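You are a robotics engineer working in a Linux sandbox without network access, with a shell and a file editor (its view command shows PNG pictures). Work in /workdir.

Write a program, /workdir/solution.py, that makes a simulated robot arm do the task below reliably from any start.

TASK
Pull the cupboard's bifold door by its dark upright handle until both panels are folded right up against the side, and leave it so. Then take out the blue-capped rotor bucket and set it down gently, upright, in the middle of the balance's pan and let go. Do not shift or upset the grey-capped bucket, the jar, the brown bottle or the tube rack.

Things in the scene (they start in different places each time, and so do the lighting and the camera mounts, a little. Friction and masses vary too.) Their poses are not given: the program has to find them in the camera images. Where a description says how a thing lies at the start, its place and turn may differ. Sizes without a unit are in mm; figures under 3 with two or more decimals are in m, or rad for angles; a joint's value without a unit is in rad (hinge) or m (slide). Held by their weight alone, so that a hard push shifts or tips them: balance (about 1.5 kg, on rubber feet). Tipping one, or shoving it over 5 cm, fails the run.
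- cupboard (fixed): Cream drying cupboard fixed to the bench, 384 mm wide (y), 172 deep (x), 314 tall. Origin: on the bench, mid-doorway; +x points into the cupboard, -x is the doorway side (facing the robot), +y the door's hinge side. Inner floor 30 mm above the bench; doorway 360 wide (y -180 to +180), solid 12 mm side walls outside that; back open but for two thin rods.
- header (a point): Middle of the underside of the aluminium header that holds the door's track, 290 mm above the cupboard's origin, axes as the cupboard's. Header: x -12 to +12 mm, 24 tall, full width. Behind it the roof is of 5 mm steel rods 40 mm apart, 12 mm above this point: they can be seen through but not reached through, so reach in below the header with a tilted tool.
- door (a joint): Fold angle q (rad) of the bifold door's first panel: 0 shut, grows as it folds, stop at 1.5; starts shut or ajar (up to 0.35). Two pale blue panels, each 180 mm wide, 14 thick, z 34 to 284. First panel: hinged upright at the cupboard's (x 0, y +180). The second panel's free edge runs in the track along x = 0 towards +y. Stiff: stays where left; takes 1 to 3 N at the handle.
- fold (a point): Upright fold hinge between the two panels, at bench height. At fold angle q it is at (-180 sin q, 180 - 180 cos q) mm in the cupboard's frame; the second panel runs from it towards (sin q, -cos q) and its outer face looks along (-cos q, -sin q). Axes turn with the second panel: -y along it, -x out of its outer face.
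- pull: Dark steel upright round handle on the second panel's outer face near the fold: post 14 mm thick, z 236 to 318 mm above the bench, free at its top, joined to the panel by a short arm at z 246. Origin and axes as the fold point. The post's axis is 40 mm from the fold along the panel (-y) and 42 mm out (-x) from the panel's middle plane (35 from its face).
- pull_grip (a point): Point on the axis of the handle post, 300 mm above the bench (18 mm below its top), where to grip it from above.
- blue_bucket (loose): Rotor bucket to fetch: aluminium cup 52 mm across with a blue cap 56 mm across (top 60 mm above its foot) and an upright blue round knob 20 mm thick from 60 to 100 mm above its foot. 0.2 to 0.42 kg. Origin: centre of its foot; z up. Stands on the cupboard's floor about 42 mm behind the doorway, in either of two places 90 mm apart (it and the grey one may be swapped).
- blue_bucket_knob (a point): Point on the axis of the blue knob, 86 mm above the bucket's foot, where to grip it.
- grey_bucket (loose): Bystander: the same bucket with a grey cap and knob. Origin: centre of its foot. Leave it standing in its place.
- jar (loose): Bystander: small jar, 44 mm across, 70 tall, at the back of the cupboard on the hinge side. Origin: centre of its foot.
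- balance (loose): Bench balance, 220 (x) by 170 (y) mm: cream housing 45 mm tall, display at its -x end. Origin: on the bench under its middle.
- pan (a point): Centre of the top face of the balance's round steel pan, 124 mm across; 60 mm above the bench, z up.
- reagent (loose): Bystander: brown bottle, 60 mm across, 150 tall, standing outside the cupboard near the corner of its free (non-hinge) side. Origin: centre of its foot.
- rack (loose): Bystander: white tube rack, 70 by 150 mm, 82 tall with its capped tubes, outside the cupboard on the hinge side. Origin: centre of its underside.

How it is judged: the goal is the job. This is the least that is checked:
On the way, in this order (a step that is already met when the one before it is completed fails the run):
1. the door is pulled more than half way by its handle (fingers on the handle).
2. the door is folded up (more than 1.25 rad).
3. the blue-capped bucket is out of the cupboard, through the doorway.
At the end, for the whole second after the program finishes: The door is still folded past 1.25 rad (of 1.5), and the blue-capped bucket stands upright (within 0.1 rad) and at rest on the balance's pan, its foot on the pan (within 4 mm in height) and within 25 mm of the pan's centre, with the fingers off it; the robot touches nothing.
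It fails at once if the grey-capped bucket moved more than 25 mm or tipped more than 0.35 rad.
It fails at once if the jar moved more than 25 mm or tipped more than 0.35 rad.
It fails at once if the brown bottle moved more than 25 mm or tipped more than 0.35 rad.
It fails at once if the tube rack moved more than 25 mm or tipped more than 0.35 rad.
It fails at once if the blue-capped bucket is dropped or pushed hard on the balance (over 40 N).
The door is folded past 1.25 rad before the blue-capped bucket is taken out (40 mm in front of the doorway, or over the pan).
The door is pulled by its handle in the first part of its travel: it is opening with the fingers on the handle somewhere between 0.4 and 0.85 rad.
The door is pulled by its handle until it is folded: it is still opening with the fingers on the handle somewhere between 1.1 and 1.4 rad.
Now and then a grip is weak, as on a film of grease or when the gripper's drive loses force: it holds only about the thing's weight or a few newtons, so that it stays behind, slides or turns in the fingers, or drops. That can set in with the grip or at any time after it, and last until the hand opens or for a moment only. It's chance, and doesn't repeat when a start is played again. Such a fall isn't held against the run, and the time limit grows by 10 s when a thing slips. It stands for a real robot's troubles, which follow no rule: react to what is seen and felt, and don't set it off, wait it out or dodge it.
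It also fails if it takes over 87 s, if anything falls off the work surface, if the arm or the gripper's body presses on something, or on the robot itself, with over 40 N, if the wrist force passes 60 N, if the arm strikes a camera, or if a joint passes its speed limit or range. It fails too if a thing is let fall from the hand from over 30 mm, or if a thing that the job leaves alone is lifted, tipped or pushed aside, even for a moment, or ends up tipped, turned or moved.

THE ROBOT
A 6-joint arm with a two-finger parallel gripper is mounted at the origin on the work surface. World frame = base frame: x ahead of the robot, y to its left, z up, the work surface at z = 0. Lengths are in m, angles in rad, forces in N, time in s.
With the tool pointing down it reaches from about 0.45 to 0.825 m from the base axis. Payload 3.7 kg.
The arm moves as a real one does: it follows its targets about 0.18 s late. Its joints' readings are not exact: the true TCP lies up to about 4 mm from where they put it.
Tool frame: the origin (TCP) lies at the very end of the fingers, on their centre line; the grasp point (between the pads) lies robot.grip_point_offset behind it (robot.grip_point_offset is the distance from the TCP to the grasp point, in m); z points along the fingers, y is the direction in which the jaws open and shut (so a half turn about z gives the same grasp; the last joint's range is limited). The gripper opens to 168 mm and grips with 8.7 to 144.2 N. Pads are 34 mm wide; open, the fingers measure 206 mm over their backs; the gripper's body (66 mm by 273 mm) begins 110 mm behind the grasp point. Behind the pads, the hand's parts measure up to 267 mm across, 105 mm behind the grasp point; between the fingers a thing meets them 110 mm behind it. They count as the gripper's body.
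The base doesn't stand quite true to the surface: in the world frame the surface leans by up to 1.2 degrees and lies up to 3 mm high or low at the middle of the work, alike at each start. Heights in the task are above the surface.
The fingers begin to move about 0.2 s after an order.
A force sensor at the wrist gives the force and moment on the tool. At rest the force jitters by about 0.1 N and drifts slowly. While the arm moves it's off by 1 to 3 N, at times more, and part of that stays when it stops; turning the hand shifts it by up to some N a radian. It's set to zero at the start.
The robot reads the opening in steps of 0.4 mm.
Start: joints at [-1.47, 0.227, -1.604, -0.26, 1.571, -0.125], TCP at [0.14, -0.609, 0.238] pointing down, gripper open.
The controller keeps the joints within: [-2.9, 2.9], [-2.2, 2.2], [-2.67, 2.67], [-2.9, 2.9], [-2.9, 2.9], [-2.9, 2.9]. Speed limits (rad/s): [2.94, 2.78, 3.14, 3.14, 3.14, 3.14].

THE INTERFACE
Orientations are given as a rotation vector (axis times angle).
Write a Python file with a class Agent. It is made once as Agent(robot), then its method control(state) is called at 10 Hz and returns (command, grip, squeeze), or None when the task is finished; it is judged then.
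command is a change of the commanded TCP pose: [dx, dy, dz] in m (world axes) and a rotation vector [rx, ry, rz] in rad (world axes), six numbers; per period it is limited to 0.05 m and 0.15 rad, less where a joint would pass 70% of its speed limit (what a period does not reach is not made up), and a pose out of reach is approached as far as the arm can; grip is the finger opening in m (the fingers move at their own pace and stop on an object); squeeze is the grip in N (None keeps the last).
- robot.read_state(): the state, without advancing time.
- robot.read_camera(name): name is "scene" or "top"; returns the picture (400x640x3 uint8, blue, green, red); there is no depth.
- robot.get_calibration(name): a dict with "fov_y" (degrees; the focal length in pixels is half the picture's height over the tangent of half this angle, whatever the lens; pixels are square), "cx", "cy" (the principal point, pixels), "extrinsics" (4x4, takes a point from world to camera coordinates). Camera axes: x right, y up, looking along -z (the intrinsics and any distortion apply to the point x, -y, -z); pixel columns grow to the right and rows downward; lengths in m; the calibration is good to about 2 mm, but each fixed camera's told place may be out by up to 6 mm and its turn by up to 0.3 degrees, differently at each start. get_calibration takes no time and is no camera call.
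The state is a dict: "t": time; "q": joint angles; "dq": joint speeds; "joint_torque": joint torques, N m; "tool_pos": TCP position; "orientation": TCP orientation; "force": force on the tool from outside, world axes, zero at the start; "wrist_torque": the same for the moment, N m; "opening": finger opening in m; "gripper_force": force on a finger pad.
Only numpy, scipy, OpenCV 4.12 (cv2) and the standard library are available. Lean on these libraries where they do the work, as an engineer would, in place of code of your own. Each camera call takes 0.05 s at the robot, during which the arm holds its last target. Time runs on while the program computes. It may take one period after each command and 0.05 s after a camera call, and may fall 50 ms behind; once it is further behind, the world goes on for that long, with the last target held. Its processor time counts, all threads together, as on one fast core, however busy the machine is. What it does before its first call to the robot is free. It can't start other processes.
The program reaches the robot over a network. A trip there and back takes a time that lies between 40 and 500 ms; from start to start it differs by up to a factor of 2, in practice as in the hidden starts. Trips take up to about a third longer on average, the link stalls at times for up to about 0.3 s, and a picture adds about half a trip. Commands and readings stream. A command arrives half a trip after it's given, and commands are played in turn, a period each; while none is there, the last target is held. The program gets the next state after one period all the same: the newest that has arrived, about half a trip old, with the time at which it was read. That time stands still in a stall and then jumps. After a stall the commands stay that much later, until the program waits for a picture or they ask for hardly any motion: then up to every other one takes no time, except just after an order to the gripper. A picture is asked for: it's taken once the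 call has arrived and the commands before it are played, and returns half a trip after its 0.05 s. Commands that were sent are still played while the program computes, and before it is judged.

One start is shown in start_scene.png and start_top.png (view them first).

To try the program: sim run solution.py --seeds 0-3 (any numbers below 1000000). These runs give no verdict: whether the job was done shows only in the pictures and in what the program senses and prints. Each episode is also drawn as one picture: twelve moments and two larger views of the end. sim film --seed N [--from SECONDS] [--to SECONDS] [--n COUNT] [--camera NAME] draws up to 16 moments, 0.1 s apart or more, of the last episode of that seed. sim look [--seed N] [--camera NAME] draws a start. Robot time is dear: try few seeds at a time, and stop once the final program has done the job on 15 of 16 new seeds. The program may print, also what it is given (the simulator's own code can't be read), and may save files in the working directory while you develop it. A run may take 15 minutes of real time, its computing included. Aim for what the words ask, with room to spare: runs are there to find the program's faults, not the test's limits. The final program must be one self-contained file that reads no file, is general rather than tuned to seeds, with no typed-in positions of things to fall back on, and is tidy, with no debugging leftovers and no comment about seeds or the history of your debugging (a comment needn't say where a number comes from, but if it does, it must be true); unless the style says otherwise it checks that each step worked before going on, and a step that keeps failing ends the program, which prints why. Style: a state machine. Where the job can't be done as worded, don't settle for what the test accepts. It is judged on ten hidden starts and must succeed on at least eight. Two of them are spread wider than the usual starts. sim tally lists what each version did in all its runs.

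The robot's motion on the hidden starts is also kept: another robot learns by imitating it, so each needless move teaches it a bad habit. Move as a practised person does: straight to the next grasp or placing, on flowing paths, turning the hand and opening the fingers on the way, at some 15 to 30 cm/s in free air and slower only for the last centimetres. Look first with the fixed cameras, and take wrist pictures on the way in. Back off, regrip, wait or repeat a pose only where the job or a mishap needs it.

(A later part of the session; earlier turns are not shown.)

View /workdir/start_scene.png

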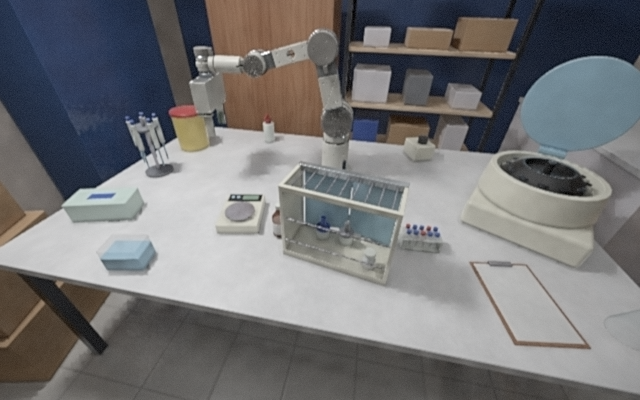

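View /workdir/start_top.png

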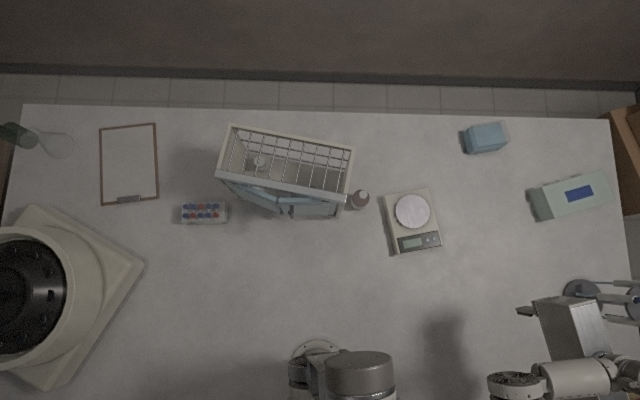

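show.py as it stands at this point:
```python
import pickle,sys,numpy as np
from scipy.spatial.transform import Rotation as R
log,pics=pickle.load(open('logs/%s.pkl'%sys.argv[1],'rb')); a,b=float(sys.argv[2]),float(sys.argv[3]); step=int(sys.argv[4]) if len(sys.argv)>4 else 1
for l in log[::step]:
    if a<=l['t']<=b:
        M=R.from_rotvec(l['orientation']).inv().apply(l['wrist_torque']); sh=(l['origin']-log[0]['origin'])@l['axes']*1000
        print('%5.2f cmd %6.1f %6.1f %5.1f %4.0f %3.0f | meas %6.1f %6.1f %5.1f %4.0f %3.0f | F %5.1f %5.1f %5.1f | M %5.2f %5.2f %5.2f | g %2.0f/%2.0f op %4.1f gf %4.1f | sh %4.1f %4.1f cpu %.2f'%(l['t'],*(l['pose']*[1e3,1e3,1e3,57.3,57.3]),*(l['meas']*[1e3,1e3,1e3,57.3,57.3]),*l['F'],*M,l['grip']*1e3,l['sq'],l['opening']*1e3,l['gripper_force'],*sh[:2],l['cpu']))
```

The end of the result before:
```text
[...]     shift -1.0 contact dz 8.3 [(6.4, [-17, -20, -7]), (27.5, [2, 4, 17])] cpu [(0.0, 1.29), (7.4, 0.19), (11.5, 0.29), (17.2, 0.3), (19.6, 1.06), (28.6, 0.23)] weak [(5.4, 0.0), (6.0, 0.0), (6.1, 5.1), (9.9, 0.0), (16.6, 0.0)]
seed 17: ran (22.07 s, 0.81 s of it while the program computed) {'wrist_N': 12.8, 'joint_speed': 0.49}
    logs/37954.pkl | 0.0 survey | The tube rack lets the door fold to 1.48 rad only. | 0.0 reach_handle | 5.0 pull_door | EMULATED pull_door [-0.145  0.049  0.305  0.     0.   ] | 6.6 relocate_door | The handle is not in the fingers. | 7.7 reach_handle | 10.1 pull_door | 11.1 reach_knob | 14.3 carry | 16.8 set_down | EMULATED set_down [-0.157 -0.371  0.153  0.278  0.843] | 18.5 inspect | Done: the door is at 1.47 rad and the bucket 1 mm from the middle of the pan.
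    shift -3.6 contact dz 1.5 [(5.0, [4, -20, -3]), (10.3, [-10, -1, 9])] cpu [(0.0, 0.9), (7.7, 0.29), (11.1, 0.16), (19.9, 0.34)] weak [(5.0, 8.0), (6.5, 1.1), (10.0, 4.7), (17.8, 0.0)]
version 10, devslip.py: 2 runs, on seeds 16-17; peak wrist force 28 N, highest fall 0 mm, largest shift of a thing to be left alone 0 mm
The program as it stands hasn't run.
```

```bash
cd /workdir && python3 show.py 49412 5.3 12; echo; python3 show.py 49412 15.2 29; 
```

```bash
cd /workdir && python3 show.py 37954 5.8 11.6; ls -t pics | head -2
```

```text
 5.31 cmd  -73.5  -43.7 305.0    0   0 | meas  -73.6  -44.5 308.4   -0   0 | F   1.0   0.7  -0.7 | M -0.03  0.04 -0.01 | g  0/10 op 35.2 gf  0.0 | sh  0.0  0.0 cpu 0.00
 5.41 cmd  -73.5  -43.7 305.0    0   0 | meas  -73.4  -44.4 307.0   -0   0 | F   1.1   0.4  -0.2 | M -0.02  0.04 -0.01 | g  0/10 op 20.2 gf  0.0 | sh  0.0  0.0 cpu 0.00
 5.51 cmd  -76.2  -43.4 305.0    0   0 | meas  -73.2  -43.7 306.7   -0   0 | F  -0.4  -0.7   2.7 | M -0.37 -0.43  0.00 | g  0/10 op 13.8 gf 10.9 | sh -0.0 -0.6 cpu 0.00
 5.60 cmd  -83.9  -42.0 305.0    0   0 | meas  -73.1  -43.7 306.7   -0   0 | F  -0.8  -1.1   4.5 | M -0.49 -0.47  0.01 | g  0/10 op 13.8 gf 10.0 | sh -0.0 -0.6 cpu 0.02
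 5.71 cmd  -96.3  -37.6 305.0    0   0 | meas  -73.0  -43.7 306.7   -0   0 | F  -0.7  -1.4   6.3 | M -0.57 -0.49  0.02 | g  0/10 op 13.8 gf 10.0 | sh -0.0 -0.6 cpu 0.04
 5.80 cmd -109.5  -29.1 305.0    0   0 | meas  -73.0  -43.7 306.7   -0   0 | F  -0.2  -1.7  10.1 | M -0.66 -0.31  0.02 | g  0/10 op 13.8 gf 10.0 | sh -0.0 -0.6 cpu 0.08
 5.90 cmd -120.4  -17.8 305.0    0   0 | meas  -73.9  -43.7 306.7    0   0 | F   4.4   0.5   8.7 | M -0.16  0.86 -0.04 | g  0/10 op 13.8 gf 10.0 | sh -0.0 -0.6 cpu 0.07
 6.01 cmd -129.0   -4.7 305.0    0   0 | meas  -80.8  -43.0 304.5    0  -0 | F   2.1   1.2  -1.4 | M -0.06  0.16 -0.01 | g  0/10 op 16.5 gf  0.0 | sh -0.0 -0.6 cpu 0.08
 6.11 cmd -135.5    9.6 305.0    0   0 | meas  -90.8  -41.2 304.2   -0  -0 | F   1.8 -10.0  -7.7 | M -2.72  0.41  0.12 | g  0/10 op 17.2 gf  5.1 | sh -0.0 -0.6 cpu 0.06
 6.21 cmd -140.4   24.5 305.0    0   0 | meas -103.0  -37.5 304.2   -0  -0 | F  -4.1 -21.0 -10.3 | M -5.41 -1.19  0.27 | g  0/10 op 17.2 gf 10.1 | sh -0.0 -0.6 cpu 0.06
 6.31 cmd -143.9   39.8 305.0    0   0 | meas -114.7  -28.9 304.1   -0  -0 | F  -9.5 -20.4 -10.4 | M -5.29 -2.81  0.33 | g  0/10 op 21.3 gf 10.1 | sh -0.0 -0.6 cpu 0.10
 6.41 cmd -143.9   39.8 307.3    0   0 | meas -124.6  -17.2 304.0   -0  -0 | F -17.0 -20.1  -6.9 | M -5.23 -4.70  0.45 | g 46/10 op 26.9 gf 10.1 | sh -0.0 -0.6 cpu 0.09
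 6.51 cmd -143.9   39.8 313.9    0   0 | meas -132.1   -3.4 304.2   -0  -0 | F -15.5 -18.9  -2.0 | M -4.97 -4.64  0.39 | g 46/10 op 28.0 gf  9.3 | sh -0.0 -0.6 cpu 0.00
 6.61 cmd -143.9   39.8 324.8    0   0 | meas -137.9   14.8 305.0   -0  -0 | F  -3.0  -0.8  -4.0 | M -0.30 -0.78 -0.11 | g 46/10 op 13.8 gf 13.4 | sh -0.0 -0.6 cpu 0.00
 6.71 cmd -143.9   39.8 335.7    0   0 | meas -142.4   29.0 305.1    0   0 | F   9.8   3.6 -12.1 | M  0.38  2.68 -0.09 | g 46/10 op 13.8 gf 10.1 | sh -0.0 -0.6 cpu 0.00
 6.80 cmd -143.9   39.8 344.1    0   0 | meas -144.5   36.2 305.8    0  -0 | F  12.7   3.0 -18.1 | M  0.47  3.15 -0.03 | g 46/10 op 13.8 gf 10.0 | sh -0.0 -0.6 cpu 0.00
 6.91 cmd -143.9   39.8 350.1    0   0 | meas -144.8   38.9 311.4    0   0 | F   1.0   0.9  -1.0 | M  0.04  0.01 -0.01 | g 46/10 op 24.7 gf  0.0 | sh -0.0 -0.6 cpu 0.00
 7.01 cmd -143.9   39.8 353.6    0   0 | meas -144.2   39.2 320.9    0   0 | F   1.2   1.4  -0.9 | M -0.03  0.06 -0.00 | g 46/10 op 39.6 gf  0.0 | sh -0.0 -0.6 cpu 0.00
 7.11 cmd -143.9   39.8 355.0    0   0 | meas -143.7   39.5 331.3    0   0 | F   0.6   0.9  -0.3 | M -0.02  0.05 -0.02 | g 46/10 op 45.3 gf  0.0 | sh -0.0 -0.6 cpu 0.00
 7.21 cmd -143.9   39.8 355.0    0   0 | meas -143.6   39.5 340.4    0   0 | F   0.3   0.4   0.2 | M -0.03  0.03 -0.01 | g 46/10 op 46.0 gf  0.0 | sh -0.0 -0.6 cpu 0.00
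 7.31 cmd -143.9   39.8 355.0    0   0 | meas -143.6   39.5 347.2   -0   0 | F   1.1   0.4   0.1 | M -0.01  0.06 -0.01 | g 46/10 op 46.0 gf  0.0 | sh -0.0 -0.6 cpu 0.00
 7.41 cmd -143.9   39.5 357.3   -0  -0 | meas -143.7   39.5 351.7   -0   0 | F   0.7   0.7   0.1 | M  0.00  0.02  0.01 | g 46/10 op 46.0 gf  0.0 | sh -0.0 -0.6 cpu 0.19
 8.27 cmd -143.8   38.8 363.7   -0  -0 | meas -143.9   39.3 355.9   -0   0 | F   1.0   0.6  -0.2 | M -0.02  0.05 -0.02 | g 46/10 op 46.0 gf  0.0 | sh -0.0 -0.6 cpu 0.00
 8.37 cmd -143.7   38.1 368.6   -0  -0 | meas -143.9   39.3 355.9   -0   0 | F   1.1   0.6  -0.1 | M -0.02  0.04 -0.01 | g 46/10 op 46.0 gf  0.0 | sh -0.0 -0.6 cpu 0.00
 8.45 cmd -143.6   37.4 371.0    0  -0 | meas -143.9   39.3 356.0   -0   0 | F   0.8   0.8  -0.7 | M  0.01  0.04  0.01 | g 46/10 op 46.0 gf  0.0 | sh -0.0 -0.6 cpu 0.00
 8.57 cmd -143.4   36.9 369.2    0  -0 | meas -144.1   39.1 358.1    0   0 | F   0.6   0.6  -1.5 | M -0.01  0.03  0.00 | g 46/10 op 46.0 gf  0.0 | sh -0.0 -0.6 cpu 0.00
 8.65 cmd -143.3   37.0 362.4    0  -0 | meas -143.9   38.7 361.7    0   0 | F   0.7   0.5   0.1 | M -0.01  0.02 -0.01 | g 46/10 op 46.0 gf  0.0 | sh -0.0 -0.6 cpu 0.00
 8.77 cmd -143.1   37.6 351.0    0  -0 | meas -143.5   38.0 367.0   -0   0 | F   1.4   0.3   0.3 | M -0.01  0.05 -0.02 | g 46/10 op 46.0 gf  0.0 | sh -0.0 -0.6 cpu 0.00
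 8.87 cmd -143.0   37.7 337.1    0   0 | meas -143.3   37.4 370.0   -0   0 | F   1.6   0.5   0.8 | M -0.02  0.04 -0.01 | g 46/10 op 46.0 gf  0.0 | sh -0.0 -0.6 cpu 0.00
 8.97 cmd -143.0   37.4 325.5    0   0 | meas -143.1   36.9 370.1   -0   0 | F   1.0   0.7   1.0 | M -0.02  0.01  0.00 | g 46/10 op 46.0 gf  0.0 | sh -0.0 -0.6 cpu 0.00
 9.07 cmd -142.9   37.2 316.6    0   0 | meas -142.7   36.7 365.8   -0   0 | F   1.5   2.0   0.8 | M  0.01  0.06 -0.00 | g 46/10 op 46.0 gf  0.0 | sh -0.0 -0.6 cpu 0.00
 9.16 cmd -142.9   37.3 310.1    0   0 | meas -142.6   36.6 357.6   -0   0 | F   1.2   0.9   1.8 | M -0.03  0.04 -0.01 | g 46/10 op 46.0 gf  0.0 | sh -0.0 -0.6 cpu 0.00
 9.27 cmd -142.9   37.3 306.3    0   0 | meas -142.7   36.6 345.0    0   0 | F   0.8   0.1  -0.4 | M -0.01  0.04  0.01 | g  0/10 op 46.0 gf  0.0 | sh -0.0 -0.6 cpu 0.00
 9.36 cmd -142.9   37.3 305.0    0   0 | meas -142.9   36.5 334.0    0   0 | F   0.6   0.7   0.0 | M -0.00  0.04 -0.01 | g  0/10 op 46.0 gf  0.0 | sh -0.0 -0.6 cpu 0.00
 9.46 cmd -142.9   37.3 305.0    0   0 | meas -143.1   36.3 323.7    0  -0 | F   1.5   1.0  -0.3 | M -0.01  0.04  0.00 | g  0/10 op 46.0 gf  0.0 | sh -0.0 -0.6 cpu 0.00
 9.57 cmd -142.9   37.3 305.0    0   0 | meas -143.0   36.3 315.3   -0   0 | F   1.0   1.2  -0.1 | M -0.04  0.05 -0.01 | g  0/10 op 46.0 gf  0.0 | sh -0.0 -0.6 cpu 0.00
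 9.67 cmd -142.9   37.3 305.0    0   0 | meas -143.0   36.5 310.2   -0   0 | F   0.6   0.6  -0.6 | M -0.02  0.02 -0.01 | g  0/10 op 45.6 gf  0.0 | sh -0.0 -0.6 cpu 0.00
 9.77 cmd -142.9   37.3 305.0    0   0 | meas -142.9   36.7 307.5    0   0 | F   1.1   0.8  -0.3 | M -0.01  0.03 -0.01 | g  0/10 op 35.2 gf  0.0 | sh -0.0 -0.6 cpu 0.00
 9.87 cmd -142.9   37.3 305.0    0   0 | meas -142.8   36.8 306.6    0   0 | F   1.2   0.8   0.2 | M -0.02  0.03 -0.00 | g  0/10 op 20.2 gf  0.0 | sh -0.0 -0.6 cpu 0.00
 9.97 cmd -143.3   39.7 305.0    0   0 | meas -142.7   37.3 306.5    0   0 | F  -1.9  -0.2   4.1 | M -0.30 -0.74  0.02 | g  0/10 op 13.8 gf 10.8 | sh  0.0 -1.0 cpu 0.00
10.07 cmd -144.4   47.0 305.0    0   0 | meas -142.7   37.3 306.5    0   0 | F  -2.8  -0.9   5.1 | M -0.44 -0.98  0.01 | g  0/10 op 13.8 gf 10.0 | sh  0.0 -1.0 cpu 0.01
10.16 cmd -145.6   59.3 305.0    0   0 | meas -142.7   37.3 306.5    0   0 | F  -3.5  -0.8   6.5 | M -0.50 -1.24  0.01 | g  0/10 op 13.8 gf 10.0 | sh  0.0 -1.0 cpu 0.08
10.27 cmd -146.2   74.5 305.0    0   0 | meas -142.7   37.3 306.5   -0   0 | F  -2.9  -1.4   5.5 | M -0.59 -1.07  0.01 | g  0/10 op 13.8 gf 10.0 | sh  0.0 -1.0 cpu 0.09
10.37 cmd -145.9   89.1 305.0    0   0 | meas -142.9   38.4 306.5   -0   0 | F   1.9  -1.6   1.2 | M -0.63  0.28 -0.06 | g  0/10 op 13.8 gf 10.0 | sh  0.0 -1.0 cpu 0.05
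10.46 cmd -145.1  101.2 305.0    0   0 | meas -143.5   42.5 306.4   -0   0 | F   1.9  -2.7   4.3 | M -0.91  0.26 -0.13 | g  0/10 op 13.8 gf 10.0 | sh  0.0 -1.0 cpu 0.07
10.57 cmd -144.2  110.5 305.0    0   0 | meas -144.4   52.6 306.4   -0   0 | F   3.7  -3.0   3.3 | M -0.84  0.90 -0.16 | g  0/10 op 13.8 gf 10.0 | sh  0.0 -1.0 cpu 0.05
10.65 cmd -143.4  117.2 305.0    0   0 | meas -145.0   63.5 306.3   -0   0 | F   4.5  -2.5   3.5 | M -0.71  0.63 -0.16 | g  0/10 op 13.8 gf 10.0 | sh  0.0 -1.0 cpu 0.05
10.77 cmd -142.8  121.2 305.0    0   0 | meas -145.4   80.2 306.2    0   0 | F   3.7  -1.2   5.2 | M -0.58  0.74 -0.16 | g  0/10 op 13.8 gf 10.0 | sh  0.0 -1.0 cpu 0.08
10.87 cmd -142.6  122.5 305.0    0   0 | meas -145.1   93.4 306.0    0   0 | F   3.1  -0.7   7.5 | M -0.51  0.84 -0.13 | g  0/10 op 13.8 gf 10.0 | sh  0.0 -1.0 cpu 0.07
10.97 cmd -142.6  122.5 305.0    0   0 | meas -144.5  104.3 305.9    0   0 | F   3.6  -0.8   8.6 | M -0.50  0.97 -0.15 | g  0/10 op 13.8 gf 10.0 | sh  0.0 -1.0 cpu 0.06
11.07 cmd -142.6  122.5 305.0    0   0 | meas -143.8  112.6 305.8    0   0 | F   4.7  -1.9   6.7 | M -0.47  1.04 -0.15 | g  0/10 op 13.8 gf 10.0 | sh  0.0 -1.0 cpu 0.05
11.17 cmd -142.6  122.5 305.0    0   0 | meas -143.2  118.2 305.8    0   0 | F   4.3  -0.2   7.8 | M -0.46  1.05 -0.15 | g  0/10 op 13.8 gf 10.0 | sh  0.0 -1.0 cpu 0.06
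11.27 cmd -142.6  122.5 305.0    0   0 | meas -142.8  121.3 305.8    0   0 | F   4.3  -0.3   7.9 | M -0.46  0.95 -0.13 | g 46/10 op 13.8 gf 10.0 | sh  0.0 -1.0 cpu 0.09
11.37 cmd -142.6  122.5 305.0    0   0 | meas -142.7  122.4 305.8    0   0 | F   4.4  -0.7   5.9 | M -0.52  1.01 -0.14 | g 46/10 op 13.8 gf 10.0 | sh  0.0 -1.0 cpu 0.02
11.47 cmd -142.6  122.5 307.8    0   0 | meas -142.6  122.6 305.7    0   0 | F   3.9  -3.0   6.0 | M -1.11  0.84 -0.12 | g 46/10 op 13.8 gf 10.0 | sh  0.0 -1.0 cpu 0.29
11.68 cmd -142.5  122.6 316.0    0   0 | meas -142.7  122.7 305.6    0   0 | F  -0.1   0.7  -2.1 | M -0.04 -0.08 -0.01 | g 46/10 op 15.0 gf  0.0 | sh  0.0 -1.0 cpu 0.00
11.78 cmd -142.2  122.4 329.6    0   0 | meas -143.0  123.2 305.6    0   0 | F   1.1   0.7  -0.3 | M -0.03  0.03 -0.02 | g 46/10 op 25.8 gf  0.0 | sh  0.0 -1.0 cpu 0.00
11.88 cmd -141.5  120.2 342.7    0   0 | meas -143.3  123.1 305.4    0   0 | F   1.3   1.1  -0.6 | M -0.01  0.04 -0.01 | g 46/10 op 41.5 gf  0.0 | sh  0.0 -1.0 cpu 0.00
11.98 cmd -140.4  113.8 351.6    1   1 | meas -143.6  122.8 307.3    0  -0 | F   0.4   1.2  -1.4 | M -0.02  0.02 -0.01 | g 46/10 op 45.6 gf  0.0 | sh  0.0 -1.0 cpu 0.00

15.28 cmd   43.2   11.3 119.0   19  47 | meas   43.0   10.0 120.7   19  47 | F   0.8   1.9   1.9 | M  0.20 -1.81 -0.05 | g  0/50 op 21.3 gf  0.3 | sh  0.0 -1.0 cpu 0.00
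15.38 cmd   42.9   11.1 121.8   19  47 | meas   43.3   10.4 120.8   19  47 | F   0.8   1.2  -1.3 | M  0.03 -2.39 -0.06 | g  0/50 op 19.1 gf 50.0 | sh  0.0 -1.0 cpu 0.00
15.47 cmd   40.1    9.1 127.4   18  47 | meas   43.4   10.5 120.7   19  47 | F   0.6   0.6  -0.3 | M -0.04 -2.26 -0.06 | g  0/50 op 19.1 gf 50.0 | sh  0.0 -1.0 cpu 0.00
15.58 cmd   33.0    3.8 130.7   17  46 | meas   43.4   10.6 120.7   19  47 | F   0.5   0.8   1.6 | M -0.06 -1.93 -0.07 | g  0/50 op 19.1 gf 50.0 | sh  0.0 -1.0 cpu 0.00
15.68 cmd   23.8   -3.6 133.3   15  43 | meas   43.4   10.7 120.7   19  47 | F   0.4   0.7   0.4 | M -0.11 -2.16 -0.07 | g  0/50 op 19.1 gf 50.0 | sh  0.0 -1.0 cpu 0.00
15.77 cmd   15.9   -9.7 135.2   13  40 | meas   43.1   10.7 120.9   19  47 | F   1.4   0.9  -2.4 | M -0.03 -2.46 -0.05 | g  0/50 op 19.1 gf 50.0 | sh  0.0 -1.0 cpu 0.00
15.88 cmd    9.3  -13.9 135.8   12  37 | meas   40.7    9.3 124.7   18  47 | F   1.3   2.1   1.0 | M  0.07 -1.96 -0.06 | g  0/50 op 22.4 gf  0.2 | sh  0.0 -1.0 cpu 0.00
15.97 cmd    3.3  -17.0 135.6   11  34 | meas   36.4    5.7 128.4   17  46 | F   1.7   1.7   1.0 | M  0.11 -1.86 -0.06 | g  0/50 op 22.8 gf  0.2 | sh  0.0 -1.0 cpu 0.00
16.07 cmd   -2.6  -19.4 135.1   10  31 | meas   29.1   -0.0 130.0   16  44 | F   1.6   1.4   1.9 | M  0.13 -1.76 -0.05 | g  0/50 op 22.8 gf  0.3 | sh  0.0 -1.0 cpu 0.00
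16.18 cmd   -9.0  -21.6 134.8    9  28 | meas   20.9   -6.4 131.3   14  42 | F  -0.1   1.5   1.3 | M  0.06 -1.88 -0.06 | g  0/50 op 23.2 gf  0.2 | sh  0.0 -1.0 cpu 0.00
16.28 cmd  -16.5  -23.9 134.9    8  25 | meas   14.5  -11.2 134.0   13  39 | F  -0.2   1.4   1.0 | M  0.07 -1.72 -0.05 | g  0/50 op 23.2 gf  0.1 | sh  0.0 -1.0 cpu 0.00
16.38 cmd  -25.8  -26.4 135.7    7  22 | meas    9.2  -14.5 136.2   11  36 | F   1.0   2.1   1.2 | M  0.09 -1.58 -0.03 | g  0/50 op 23.2 gf  0.1 | sh  0.0 -1.0 cpu 0.00
16.48 cmd  -37.3  -30.0 137.6    7  20 | meas    2.9  -17.6 137.3   10  33 | F   1.4   1.2   1.2 | M -0.02 -1.42 -0.04 | g  0/50 op 22.8 gf  0.0 | sh  0.0 -1.0 cpu 0.00
16.58 cmd  -43.6  -33.3 139.1    7  18 | meas   -3.5  -20.0 137.2    9  30 | F   1.7   0.3   0.9 | M -0.01 -1.28 -0.04 | g  0/50 op 12.3 gf  0.0 | sh  0.0 -1.0 cpu 0.00
16.68 cmd  -43.6  -33.3 139.1    7  18 | meas  -10.0  -22.2 137.1    9  27 | F   1.6   0.4   0.4 | M  0.01 -1.15 -0.03 | g 46/50 op  2.2 gf  0.0 | sh  0.0 -1.0 cpu 0.00
16.77 cmd  -43.6  -33.3 139.1    7  18 | meas  -17.9  -24.4 137.2    8  25 | F   2.1   0.8   0.7 | M  0.01 -1.02 -0.03 | g 46/50 op  0.4 gf  0.0 | sh  0.0 -1.0 cpu 0.00
16.88 cmd  -43.6  -33.3 139.1    7  18 | meas  -29.5  -27.4 139.1    8  22 | F   1.4   0.3  -0.4 | M  0.02 -1.00 -0.03 | g 46/50 op  0.4 gf  0.0 | sh  0.0 -1.0 cpu 0.00
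16.98 cmd  -43.6  -33.3 139.1    7  18 | meas  -35.8  -30.0 143.5    7  20 | F   0.3   0.5   1.2 | M -0.02 -0.96 -0.01 | g 46/50 op  0.4 gf  0.0 | sh  0.0 -1.0 cpu 0.00
17.08 cmd  -43.6  -33.3 139.1    7  18 | meas  -39.6  -31.9 145.7    7  20 | F   1.4   1.2   1.4 | M -0.05 -0.84 -0.03 | g 46/50 op  0.7 gf  0.0 | sh  0.0 -1.0 cpu 0.00
17.18 cmd  -43.6  -33.3 141.7    7  18 | meas  -42.3  -32.7 142.7    7  19 | F   0.5   0.9   0.6 | M -0.03 -0.89 -0.02 | g 46/50 op 11.2 gf  0.0 | sh  0.0 -1.0 cpu 0.30
18.07 cmd  -44.6  -33.6 149.5    7  18 | meas  -43.6  -33.7 139.9    7  18 | F   1.0   1.1   0.5 | M -0.01 -0.82 -0.01 | g 46/50 op 46.0 gf  0.0 | sh  0.0 -1.0 cpu 0.00
18.18 cmd  -47.5  -35.6 162.1    7  18 | meas  -43.5  -33.7 139.9    7  18 | F   1.0   1.0   0.6 | M  0.00 -0.83 -0.02 | g 46/50 op 46.0 gf  0.0 | sh  0.0 -1.0 cpu 0.00
18.27 cmd  -53.9  -41.1 176.2    7  18 | meas  -43.7  -33.7 139.9    7  18 | F   1.6   0.7   0.3 | M -0.02 -0.82 -0.02 | g 46/50 op 46.0 gf  0.0 | sh  0.0 -1.0 cpu 0.00
18.36 cmd  -63.8  -50.7 187.6    7  17 | meas  -44.3  -33.8 140.4    7  18 | F   1.3   1.0  -0.3 | M  0.01 -0.82 -0.02 | g 46/50 op 46.0 gf  0.0 | sh  0.0 -1.0 cpu 0.00
18.47 cmd  -77.0  -64.1 196.0    7  16 | meas  -45.5  -34.2 144.8    7  18 | F   1.5   0.7  -0.8 | M  0.01 -0.81 -0.01 | g 46/50 op 46.0 gf  0.0 | sh  0.0 -1.0 cpu 0.00
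18.57 cmd  -89.2  -76.9 200.9    7  15 | meas  -47.9  -35.9 155.0    7  18 | F   3.1   1.4   0.1 | M  0.06 -0.78 -0.04 | g 46/50 op 46.0 gf  0.0 | sh  0.0 -1.0 cpu 0.00
18.67 cmd  -99.7  -87.9 203.9    7  15 | meas  -51.8  -39.6 167.0    7  18 | F   1.9   2.4   0.7 | M  0.08 -0.73 -0.02 | g 46/50 op 46.0 gf  0.0 | sh  0.0 -1.0 cpu 0.00
18.77 cmd -108.3  -97.0 205.9    7  14 | meas  -58.9  -46.9 180.5    7  18 | F   0.8   1.1   0.8 | M  0.11 -0.68 -0.00 | g 46/50 op 46.0 gf  0.0 | sh  0.0 -1.0 cpu 0.00
18.87 cmd -115.0 -104.1 207.3    7  14 | meas  -69.2  -57.9 191.6    7  17 | F   0.8   0.7   1.0 | M  0.03 -0.71 -0.02 | g 46/50 op 46.0 gf  0.0 | sh  0.0 -1.0 cpu 0.00
18.97 cmd -119.7 -109.2 208.3    7  13 | meas  -80.3  -70.5 200.2    7  16 | F   0.3  -0.0   1.1 | M -0.03 -0.73 -0.02 | g 46/50 op 46.0 gf  0.0 | sh  0.0 -1.0 cpu 0.00
19.06 cmd -122.6 -112.2 208.9    7  13 | meas  -90.4  -81.5 205.0    7  16 | F   0.5   1.3   0.4 | M -0.03 -0.71 -0.01 | g 46/50 op 46.0 gf  0.0 | sh  0.0 -1.0 cpu 0.00
19.17 cmd -123.6 -113.3 209.1    7  13 | meas -101.2  -92.6 207.7    7  15 | F   1.3   0.4  -0.3 | M -0.04 -0.69 -0.03 | g 46/50 op 46.0 gf  0.0 | sh  0.0 -1.0 cpu 0.00
19.27 cmd -123.6 -113.3 209.1    7  13 | meas -109.8 -101.4 209.5    7  14 | F   0.2  -0.0   0.6 | M -0.05 -0.69 -0.01 | g 46/50 op 46.0 gf  0.0 | sh  0.0 -1.0 cpu 0.00
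19.38 cmd -123.6 -113.3 209.1    7  13 | meas -115.7 -107.4 210.5    7  14 | F   1.0   0.7   0.1 | M -0.04 -0.64 -0.02 | g 46/50 op 46.0 gf  0.0 | sh  0.0 -1.0 cpu 0.00
19.47 cmd -123.6 -113.3 209.1    7  13 | meas -119.4 -111.2 211.1    7  13 | F   0.6   0.6   1.3 | M -0.05 -0.65 -0.02 | g 46/50 op 46.0 gf  0.0 | sh  0.0 -1.0 cpu 0.00
19.57 cmd -122.4 -111.2 209.7    7  13 | meas -121.9 -113.2 211.0    7  13 | F   1.5   0.8   0.6 | M -0.03 -0.59 -0.04 | g 46/50 op 46.0 gf  0.0 | sh  0.0 -1.0 cpu 1.06
20.86 cmd -119.0 -105.1 211.4    7  12 | meas -123.5 -113.7 210.0    7  13 | F   1.6   1.2   0.6 | M -0.00 -0.55 -0.03 | g 46/50 op 46.0 gf  0.0 | sh  0.0 -1.0 cpu 0.00
20.97 cmd -112.9  -94.9 212.4    6  12 | meas -123.5 -113.7 210.0    7  13 | F   1.6   1.0   0.6 | M -0.01 -0.55 -0.02 | g 46/50 op 46.0 gf  0.0 | sh  0.0 -1.0 cpu 0.00
21.07 cmd -103.9  -81.0 209.2    4  11 | meas -123.3 -113.7 210.4    7  13 | F   0.8   0.7   0.3 | M -0.04 -0.59 -0.03 | g 46/50 op 46.0 gf  0.0 | sh  0.0 -1.0 cpu 0.00
21.16 cmd  -91.9  -65.1 199.8    3  10 | meas -122.4 -112.4 211.3    7  13 | F  -0.2   0.6  -0.3 | M -0.11 -0.66 -0.02 | g 46/50 op 46.0 gf  0.0 | sh  0.0 -1.0 cpu 0.00
21.27 cmd  -77.8  -49.2 186.3    1  10 | meas -119.2 -107.7 213.1    6  13 | F   0.6   0.0   0.6 | M -0.13 -0.63 -0.02 | g 46/50 op 46.0 gf  0.0 | sh  0.0 -1.0 cpu 0.00
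21.37 cmd  -63.7  -35.9 172.5    0  10 | meas -114.1  -99.3 214.1    6  12 | F  -0.4  -1.0  -0.2 | M -0.10 -0.62 -0.02 | g 46/50 op 46.0 gf  0.0 | sh  0.0 -1.0 cpu 0.00
21.47 cmd  -50.7  -25.5 160.3   -0  12 | meas -106.1  -87.8 213.1    5  12 | F  -0.6   0.1   0.5 | M -0.10 -0.57 -0.03 | g 46/50 op 46.0 gf  0.0 | sh  0.0 -1.0 cpu 0.00
21.57 cmd  -39.3  -17.7 150.3   -1  14 | meas  -95.2  -73.4 207.3    4  11 | F  -1.1   1.1   0.4 | M -0.04 -0.51 -0.01 | g 46/50 op 46.0 gf  0.0 | sh  0.0 -1.0 cpu 0.00
21.67 cmd  -28.8  -12.2 142.3   -1  16 | meas  -82.5  -57.8 196.0    2  11 | F   1.9   2.5   1.9 | M  0.01 -0.42 -0.02 | g 46/50 op 46.0 gf  0.0 | sh  0.0 -1.0 cpu 0.00
21.76 cmd  -18.2   -8.3 135.6   -1  19 | meas  -70.4  -44.5 183.1    1  11 | F   2.2   1.0   1.1 | M  0.05 -0.42 -0.01 | g 46/50 op 46.0 gf  0.0 | sh  0.0 -1.0 cpu 0.00
21.87 cmd   -7.6   -5.9 130.0   -0  21 | meas  -55.8  -31.5 168.9    0  12 | F  -0.1   3.9   1.1 | M  0.08 -0.43 -0.00 | g 46/50 op 46.0 gf  0.0 | sh  0.0 -1.0 cpu 0.00
21.95 cmd    1.8   -5.0 125.8   -0  23 | meas  -45.2  -23.5 159.7   -0  13 | F   1.1   0.8   0.8 | M  0.05 -0.54 -0.01 | g 46/50 op 46.0 gf  0.0 | sh  0.0 -1.0 cpu 0.00
22.06 cmd    9.4   -4.7 122.8   -0  25 | meas  -33.0  -15.7 149.4   -0  15 | F  -0.1   0.5  -0.9 | M  0.04 -0.66 -0.02 | g 46/50 op 46.0 gf  0.0 | sh  0.0 -1.0 cpu 0.00
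22.17 cmd   14.8   -4.8 120.7   -0  26 | meas  -21.3  -10.3 141.2   -0  18 | F   0.8   1.7   1.6 | M  0.03 -0.81 -0.01 | g 46/50 op 46.0 gf  0.0 | sh  0.0 -1.0 cpu 0.00
22.27 cmd   18.1   -4.8 119.4   -0  26 | meas  -11.1   -7.0 134.4   -0  20 | F   0.8   1.3   1.1 | M  0.03 -0.89 -0.02 | g  0/50 op 46.0 gf  0.0 | sh  0.0 -1.0 cpu 0.00
22.37 cmd   19.2   -4.8 119.0   -0  27 | meas   -2.9   -5.4 127.4   -0  22 | F  -0.4   1.1   0.0 | M -0.00 -1.04 -0.04 | g  0/50 op 46.0 gf  0.0 | sh  0.0 -1.0 cpu 0.00
22.47 cmd   19.2   -4.8 119.0   -0  27 | meas    4.4   -4.9 122.5   -0  23 | F  -0.1  -0.0  -0.0 | M -0.00 -1.07 -0.02 | g  0/50 op 46.0 gf  0.0 | sh  0.0 -1.0 cpu 0.00
22.57 cmd   19.2   -4.8 119.0   -0  27 | meas   10.5   -4.7 119.7   -0  25 | F   0.7   0.3  -0.2 | M -0.03 -1.10 -0.04 | g  0/50 op 46.0 gf  0.0 | sh  0.0 -1.0 cpu 0.00
22.67 cmd   19.2   -4.8 119.0   -0  27 | meas   14.7   -4.7 117.9   -0  25 | F   0.5   0.9  -0.1 | M -0.00 -1.14 -0.01 | g  0/50 op 45.3 gf  0.0 | sh  0.0 -1.0 cpu 0.00
22.77 cmd   19.2   -4.8 119.0   -0  27 | meas   17.0   -4.6 117.5   -0  26 | F   1.0   1.1  -0.1 | M -0.00 -1.17 -0.02 | g  0/50 op 34.0 gf  0.0 | sh  0.0 -1.0 cpu 0.00
22.87 cmd   18.8   -4.9 121.7   -0  26 | meas   18.4   -4.7 118.9   -0  26 | F   2.5  -2.2  -1.8 | M -0.12 -1.38 -0.00 | g  0/50 op 19.4 gf 51.2 | sh  0.0 -1.0 cpu 0.00
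22.95 cmd   14.4   -6.2 127.1   -0  26 | meas   18.9   -4.6 120.0   -0  27 | F   0.6   0.9  -1.3 | M -0.00 -1.46 -0.03 | g  0/50 op 19.1 gf 50.0 | sh  0.0 -1.0 cpu 0.00
23.07 cmd    4.2   -9.7 131.5   -1  25 | meas   19.3   -4.6 120.7   -0  27 | F   1.0   0.8  -1.5 | M  0.04 -1.45 -0.01 | g  0/50 op 19.1 gf 43.0 | sh  0.0 -1.0 cpu 0.00
23.16 cmd   -7.3  -16.3 137.5   -1  23 | meas   19.3   -4.8 120.8   -0  27 | F   0.9   1.0  -1.3 | M -0.01 -1.46 -0.04 | g  0/50 op 19.4 gf 30.6 | sh  0.0 -1.0 cpu 0.00
23.25 cmd  -17.8  -26.0 143.8   -2  21 | meas   18.9   -5.1 120.9   -0  27 | F   2.1   1.2  -2.1 | M  0.02 -1.40 -0.03 | g  0/50 op 19.4 gf 30.4 | sh  0.0 -1.0 cpu 0.00
23.36 cmd  -30.5  -40.5 147.8   -2  19 | meas   15.5   -6.3 123.7   -0  26 | F   2.3   0.6  -2.2 | M  0.05 -1.37 -0.02 | g  0/50 op 19.4 gf 30.4 | sh  0.0 -1.0 cpu 0.00
23.46 cmd  -42.2  -60.0 150.3   -2  17 | meas    8.3   -9.1 127.8   -0  25 | F   2.2   1.3  -1.0 | M  0.06 -1.33 -0.02 | g  0/50 op 19.4 gf 30.4 | sh  0.0 -1.0 cpu 0.00
23.56 cmd  -50.2  -81.6 152.2   -2  16 | meas   -1.5  -13.9 132.4   -1  24 | F   0.9   0.4  -3.2 | M  0.13 -1.36 -0.03 | g  0/50 op 19.4 gf 30.4 | sh  0.0 -1.0 cpu 0.00
23.67 cmd  -55.8 -104.2 153.4   -1  15 | meas  -11.7  -22.5 141.0   -1  22 | F   2.6   1.1  -1.0 | M  0.16 -1.12 -0.03 | g  0/50 op 19.4 gf 30.4 | sh  0.0 -1.0 cpu 0.00
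23.76 cmd  -59.6 -127.4 154.2   -1  15 | meas  -21.2  -33.7 148.2   -1  20 | F  -0.4   2.1  -0.4 | M  0.19 -1.04 -0.00 | g  0/50 op 19.4 gf 30.4 | sh  0.0 -1.0 cpu 0.00
23.85 cmd  -62.0 -150.8 154.7   -1  14 | meas  -31.5  -48.8 152.4   -1  19 | F   1.9   2.7  -0.9 | M  0.13 -1.07 -0.02 | g  0/50 op 19.4 gf 30.4 | sh  0.0 -1.0 cpu 0.00
23.97 cmd  -63.0 -174.3 155.3   -1  15 | meas  -42.6  -72.2 155.5   -1  17 | F   1.2   1.2   0.1 | M  0.04 -1.01 -0.02 | g  0/50 op 19.1 gf 50.0 | sh  0.0 -1.0 cpu 0.00
24.07 cmd  -62.9 -197.8 155.9   -1  15 | meas  -49.4  -94.2 157.2   -1  16 | F   1.4   1.8  -1.5 | M  0.02 -0.92 -0.02 | g  0/50 op 19.1 gf 50.0 | sh  0.0 -1.0 cpu 0.00
24.17 cmd  -61.8 -221.2 156.6   -1  15 | meas  -54.5 -117.0 158.1   -1  16 | F   0.6   0.9  -0.6 | M -0.01 -0.87 -0.03 | g  0/50 op 19.1 gf 50.0 | sh  0.0 -1.0 cpu 0.00
24.26 cmd  -59.7 -244.6 157.2   -1  16 | meas  -57.7 -138.3 158.5   -1  15 | F   1.3   1.0  -1.0 | M -0.00 -0.86 -0.02 | g  0/50 op 19.1 gf 50.0 | sh  0.0 -1.0 cpu 0.00
24.35 cmd  -56.9 -267.9 157.9   -1  17 | meas  -59.6 -159.7 158.8   -1  15 | F   2.0   1.8   0.9 | M  0.01 -0.80 -0.01 | g  0/50 op 19.1 gf 50.0 | sh  0.0 -1.0 cpu 0.00
24.47 cmd  -53.5 -291.1 158.6   -1  17 | meas  -61.4 -186.8 158.5   -1  15 | F  -0.0   0.3  -2.2 | M -0.01 -0.84 -0.00 | g  0/50 op 19.1 gf 50.0 | sh  0.0 -1.0 cpu 0.00
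24.55 cmd  -49.4 -314.1 159.4   -1  18 | meas  -61.5 -206.1 158.5   -1  15 | F   0.9   2.3  -3.7 | M  0.01 -0.89 -0.01 | g  0/50 op 19.1 gf 50.0 | sh  0.0 -1.0 cpu 0.00
24.67 cmd  -44.8 -337.1 160.3   -1  18 | meas  -59.9 -233.3 159.3   -1  16 | F   0.3   1.0  -0.8 | M  0.01 -0.90 -0.02 | g  0/50 op 19.1 gf 50.0 | sh  0.0 -1.0 cpu 0.00
24.77 cmd  -39.8 -360.0 161.4   -1  19 | meas  -57.8 -256.6 159.8   -1  17 | F   1.1  -0.5  -2.3 | M  0.01 -0.92 -0.01 | g  0/50 op 19.1 gf 50.0 | sh  0.0 -1.0 cpu 0.00
24.87 cmd  -34.4 -382.8 162.6   -1  20 | meas  -54.8 -279.7 160.3   -1  17 | F  -0.3   0.2  -1.1 | M  0.01 -0.95 -0.00 | g  0/50 op 19.1 gf 50.0 | sh  0.0 -1.0 cpu 0.00
24.97 cmd  -28.8 -405.5 164.1   -1  20 | meas  -51.2 -302.8 161.0   -1  18 | F   0.6   1.1  -2.2 | M  0.01 -0.99 -0.01 | g  0/50 op 19.1 gf 50.0 | sh  0.0 -1.0 cpu 0.00
25.07 cmd  -22.8 -428.1 165.9   -1  21 | meas  -47.0 -325.8 161.8   -1  18 | F   1.8   0.7  -2.2 | M -0.01 -0.99 -0.02 | g  0/50 op 19.1 gf 50.0 | sh  0.0 -1.0 cpu 0.00
25.17 cmd  -16.9 -450.2 167.9   -1  22 | meas  -42.3 -348.7 162.7   -1  19 | F  -0.4   2.1  -1.6 | M  0.00 -1.04 -0.00 | g  0/50 op 19.1 gf 50.0 | sh  0.0 -1.0 cpu 0.00
25.26 cmd  -11.0 -471.1 170.2   -1  22 | meas  -37.7 -369.6 163.7   -1  19 | F  -0.4   1.6  -1.5 | M  0.01 -1.06 -0.02 | g  0/50 op 19.1 gf 50.0 | sh  0.0 -1.0 cpu 0.00
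25.37 cmd   -5.4 -490.7 172.7   -1  23 | meas  -31.7 -394.3 165.4   -1  20 | F  -0.7   1.3  -2.0 | M -0.01 -1.13 -0.01 | g  0/50 op 19.1 gf 50.0 | sh  0.0 -1.0 cpu 0.00
25.47 cmd   -0.1 -509.1 175.4   -1  23 | meas  -25.8 -417.1 167.3   -1  21 | F   0.4   0.8  -1.5 | M  0.00 -1.12 -0.02 | g  0/50 op 19.1 gf 50.0 | sh  0.0 -1.0 cpu 0.00
25.57 cmd    4.9 -526.2 178.2   -1  24 | meas  -20.1 -439.3 169.1   -1  21 | F   0.5  -0.6  -2.6 | M -0.04 -1.18 -0.02 | g  0/50 op 19.1 gf 50.0 | sh  0.0 -1.0 cpu 0.00
25.66 cmd    9.6 -542.1 180.9   -1  24 | meas  -14.8 -458.9 170.9   -1  22 | F   0.2  -0.1  -1.5 | M -0.03 -1.20 -0.02 | g  0/50 op 19.1 gf 50.0 | sh  0.0 -1.0 cpu 0.00
25.77 cmd   14.0 -556.9 183.3   -1  25 | meas   -8.7 -480.9 173.4   -1  23 | F   1.6   0.6  -0.5 | M -0.01 -1.22 -0.01 | g  0/50 op 19.1 gf 50.0 | sh  0.0 -1.0 cpu 0.00
25.85 cmd   18.1 -570.5 185.1   -1  25 | meas   -4.2 -496.9 175.5   -1  23 | F   1.7   1.4  -2.4 | M -0.03 -1.25 -0.01 | g  0/50 op 19.1 gf 50.0 | sh  0.0 -1.0 cpu 0.00
25.97 cmd   21.9 -583.0 186.1   -1  25 | meas    1.8 -517.7 178.7   -1  24 | F   1.2   0.5  -1.4 | M -0.02 -1.25 -0.03 | g  0/50 op 19.1 gf 50.0 | sh  0.0 -1.0 cpu 0.00
26.07 cmd   25.3 -594.3 186.1   -1  26 | meas    6.6 -534.3 181.4   -1  24 | F   0.7   0.8  -1.9 | M  0.00 -1.31 -0.00 | g  0/50 op 19.1 gf 50.0 | sh  0.0 -1.0 cpu 0.00
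26.16 cmd   28.4 -604.3 184.8   -1  26 | meas   10.8 -548.5 183.8   -1  25 | F   1.3   1.5  -1.3 | M -0.02 -1.32 -0.02 | g  0/50 op 19.1 gf 50.0 | sh  0.0 -1.0 cpu 0.00
26.27 cmd   30.8 -612.4 181.0   -1  26 | meas   15.4 -563.9 186.1   -1  25 | F   1.0  -0.1  -1.6 | M -0.02 -1.36 -0.02 | g  0/12 op 19.1 gf 50.0 | sh  0.0 -1.0 cpu 0.00
26.37 cmd   32.2 -616.7 174.3   -1  26 | meas   19.4 -577.0 187.6   -1  25 | F   1.7   1.4  -3.0 | M -0.02 -1.36 -0.01 | g  0/12 op 19.1 gf 50.0 | sh  0.0 -1.0 cpu 0.00
26.47 cmd   32.6 -618.2 167.6   -1  27 | meas   23.0 -589.0 188.1   -1  26 | F   1.0   0.9  -1.1 | M -0.04 -1.35 -0.02 | g  0/12 op 19.4 gf 11.7 | sh  0.0 -1.0 cpu 0.00
26.57 cmd   32.7 -618.6 162.0   -1  27 | meas   26.2 -599.6 187.4   -1  26 | F   0.8   1.5  -1.0 | M -0.04 -1.40 -0.01 | g  0/12 op 19.8 gf 12.0 | sh  0.0 -1.0 cpu 0.00
26.67 cmd   32.8 -618.7 157.7   -1  27 | meas   28.9 -608.2 184.2   -1  26 | F   1.3   1.5  -1.2 | M -0.05 -1.36 -0.01 | g  0/12 op 19.8 gf 12.0 | sh  0.0 -1.0 cpu 0.00
26.75 cmd   32.8 -618.8 154.5   -1  27 | meas   30.4 -613.2 179.2   -1  26 | F   2.5  -0.4  -2.0 | M -0.12 -1.47 -0.04 | g  0/12 op 19.4 gf 12.0 | sh  0.0 -1.0 cpu 0.00
26.87 cmd   32.8 -618.8 153.2   -1  27 | meas   31.6 -616.6 170.8   -1  26 | F   1.5   0.4  -1.5 | M -0.04 -1.44 -0.02 | g  0/12 op 19.4 gf 12.0 | sh  0.0 -1.0 cpu 0.00
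26.97 cmd   32.8 -618.8 152.0   -1  27 | meas   32.2 -617.8 164.9   -1  27 | F   0.6   0.1  -1.9 | M -0.03 -1.49 -0.02 | g  0/12 op 19.4 gf 12.0 | sh  0.0 -1.0 cpu 0.00
27.07 cmd   32.8 -618.8 151.4   -1  27 | meas   32.8 -618.7 161.0   -1  27 | F   1.1   0.7  -1.9 | M -0.00 -1.45 -0.02 | g  0/12 op 19.4 gf 12.0 | sh  0.0 -1.0 cpu 0.00
27.17 cmd   32.8 -618.8 156.4   -1  27 | meas   34.1 -619.2 159.4   -1  27 | F   2.3   1.3   8.5 | M  0.22  0.03  0.00 | g  0/12 op 19.4 gf 12.0 | sh  0.0 -1.0 cpu 0.00
27.26 cmd   32.8 -618.8 157.4   -1  27 | meas   35.1 -619.6 159.2   -1  27 | F   2.1   2.0  13.6 | M  0.53  0.70  0.01 | g 46/12 op 19.4 gf 12.0 | sh  0.0 -1.0 cpu 0.00
27.37 cmd   32.8 -618.8 157.4   -1  27 | meas   35.8 -619.9 159.0   -1  27 | F   2.4   3.6  16.5 | M  0.88  1.04 -0.02 | g 46/12 op 19.4 gf 12.1 | sh  0.0 -1.0 cpu 0.00
27.47 cmd   32.8 -618.7 159.9   -1  26 | meas   36.1 -619.9 158.9   -1  27 | F   2.2   3.7  17.1 | M  0.86  1.05 -0.03 | g 46/12 op 19.4 gf 12.1 | sh  0.0 -1.0 cpu 0.00
27.57 cmd   33.2 -618.8 167.2   -1  26 | meas   35.4 -619.5 159.0   -1  27 | F   2.1   0.7   9.8 | M  0.07  0.18 -0.05 | g 46/12 op 19.4 gf 12.0 | sh  0.0 -1.0 cpu 0.00
27.66 cmd   33.9 -618.7 179.3   -1  26 | meas   34.4 -619.4 159.3   -1  27 | F   1.3   0.2   2.4 | M -0.06 -0.81 -0.05 | g 46/12 op 19.8 gf  3.5 | sh  0.0 -1.0 cpu 0.00
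27.77 cmd   34.5 -618.0 193.2   -1  25 | meas   33.4 -619.3 158.9   -1  27 | F   1.1   1.1   0.5 | M  0.00 -1.19 -0.03 | g 46/12 op 31.4 gf  0.0 | sh  0.0 -1.0 cpu 0.00
27.87 cmd   34.4 -617.8 203.7   -1  23 | meas   32.6 -618.6 159.0   -1  27 | F   1.8   1.3  -0.5 | M  0.00 -1.20 -0.04 | g 46/12 op 43.4 gf  0.0 | sh  0.0 -1.0 cpu 0.00
27.97 cmd   33.8 -618.1 210.8   -1  21 | meas   32.0 -619.0 163.6   -2  26 | F   0.5   1.7  -1.6 | M -0.03 -1.28 -0.03 | g 46/12 op 45.6 gf  0.0 | sh  0.0 -1.0 cpu 0.00
28.07 cmd   33.3 -618.4 215.4   -1  20 | meas   32.4 -619.6 173.7   -2  26 | F   0.5   1.3  -0.5 | M -0.02 -1.21 -0.01 | g 46/12 op 46.0 gf  0.0 | sh  0.0 -1.0 cpu 0.00
28.16 cmd   32.9 -618.7 218.1   -1  19 | meas   33.1 -619.8 185.5   -2  25 | F   1.5   0.7   0.1 | M -0.02 -1.12 -0.03 | g 46/12 op 46.0 gf  0.0 | sh  0.0 -1.0 cpu 0.00
28.27 cmd   32.8 -618.8 219.0   -1  19 | meas   33.9 -619.8 199.4   -2  24 | F   0.6   2.0   2.3 | M  0.02 -1.01 -0.02 | g 46/12 op 46.0 gf  0.0 | sh  0.0 -1.0 cpu 0.00
28.36 cmd   32.8 -618.8 219.0   -1  19 | meas   34.1 -619.9 208.3   -1  22 | F   1.3   1.4   1.3 | M  0.01 -0.93 -0.02 | g 46/12 op 46.0 gf  0.0 | sh  0.0 -1.0 cpu 0.00
28.46 cmd   32.8 -618.8 219.0   -1  19 | meas   33.9 -619.8 214.8   -1  21 | F   0.2   1.7   1.8 | M  0.00 -0.87 -0.01 | g 46/12 op 46.0 gf  0.0 | sh  0.0 -1.0 cpu 0.00
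28.56 cmd   32.8 -618.8 219.0   -1  19 | meas   33.6 -619.8 218.7   -1  20 | F   0.7   0.6   0.6 | M -0.00 -0.85 -0.02 | g 46/12 op 46.0 gf  0.0 | sh  0.0 -1.0 cpu 0.23
```

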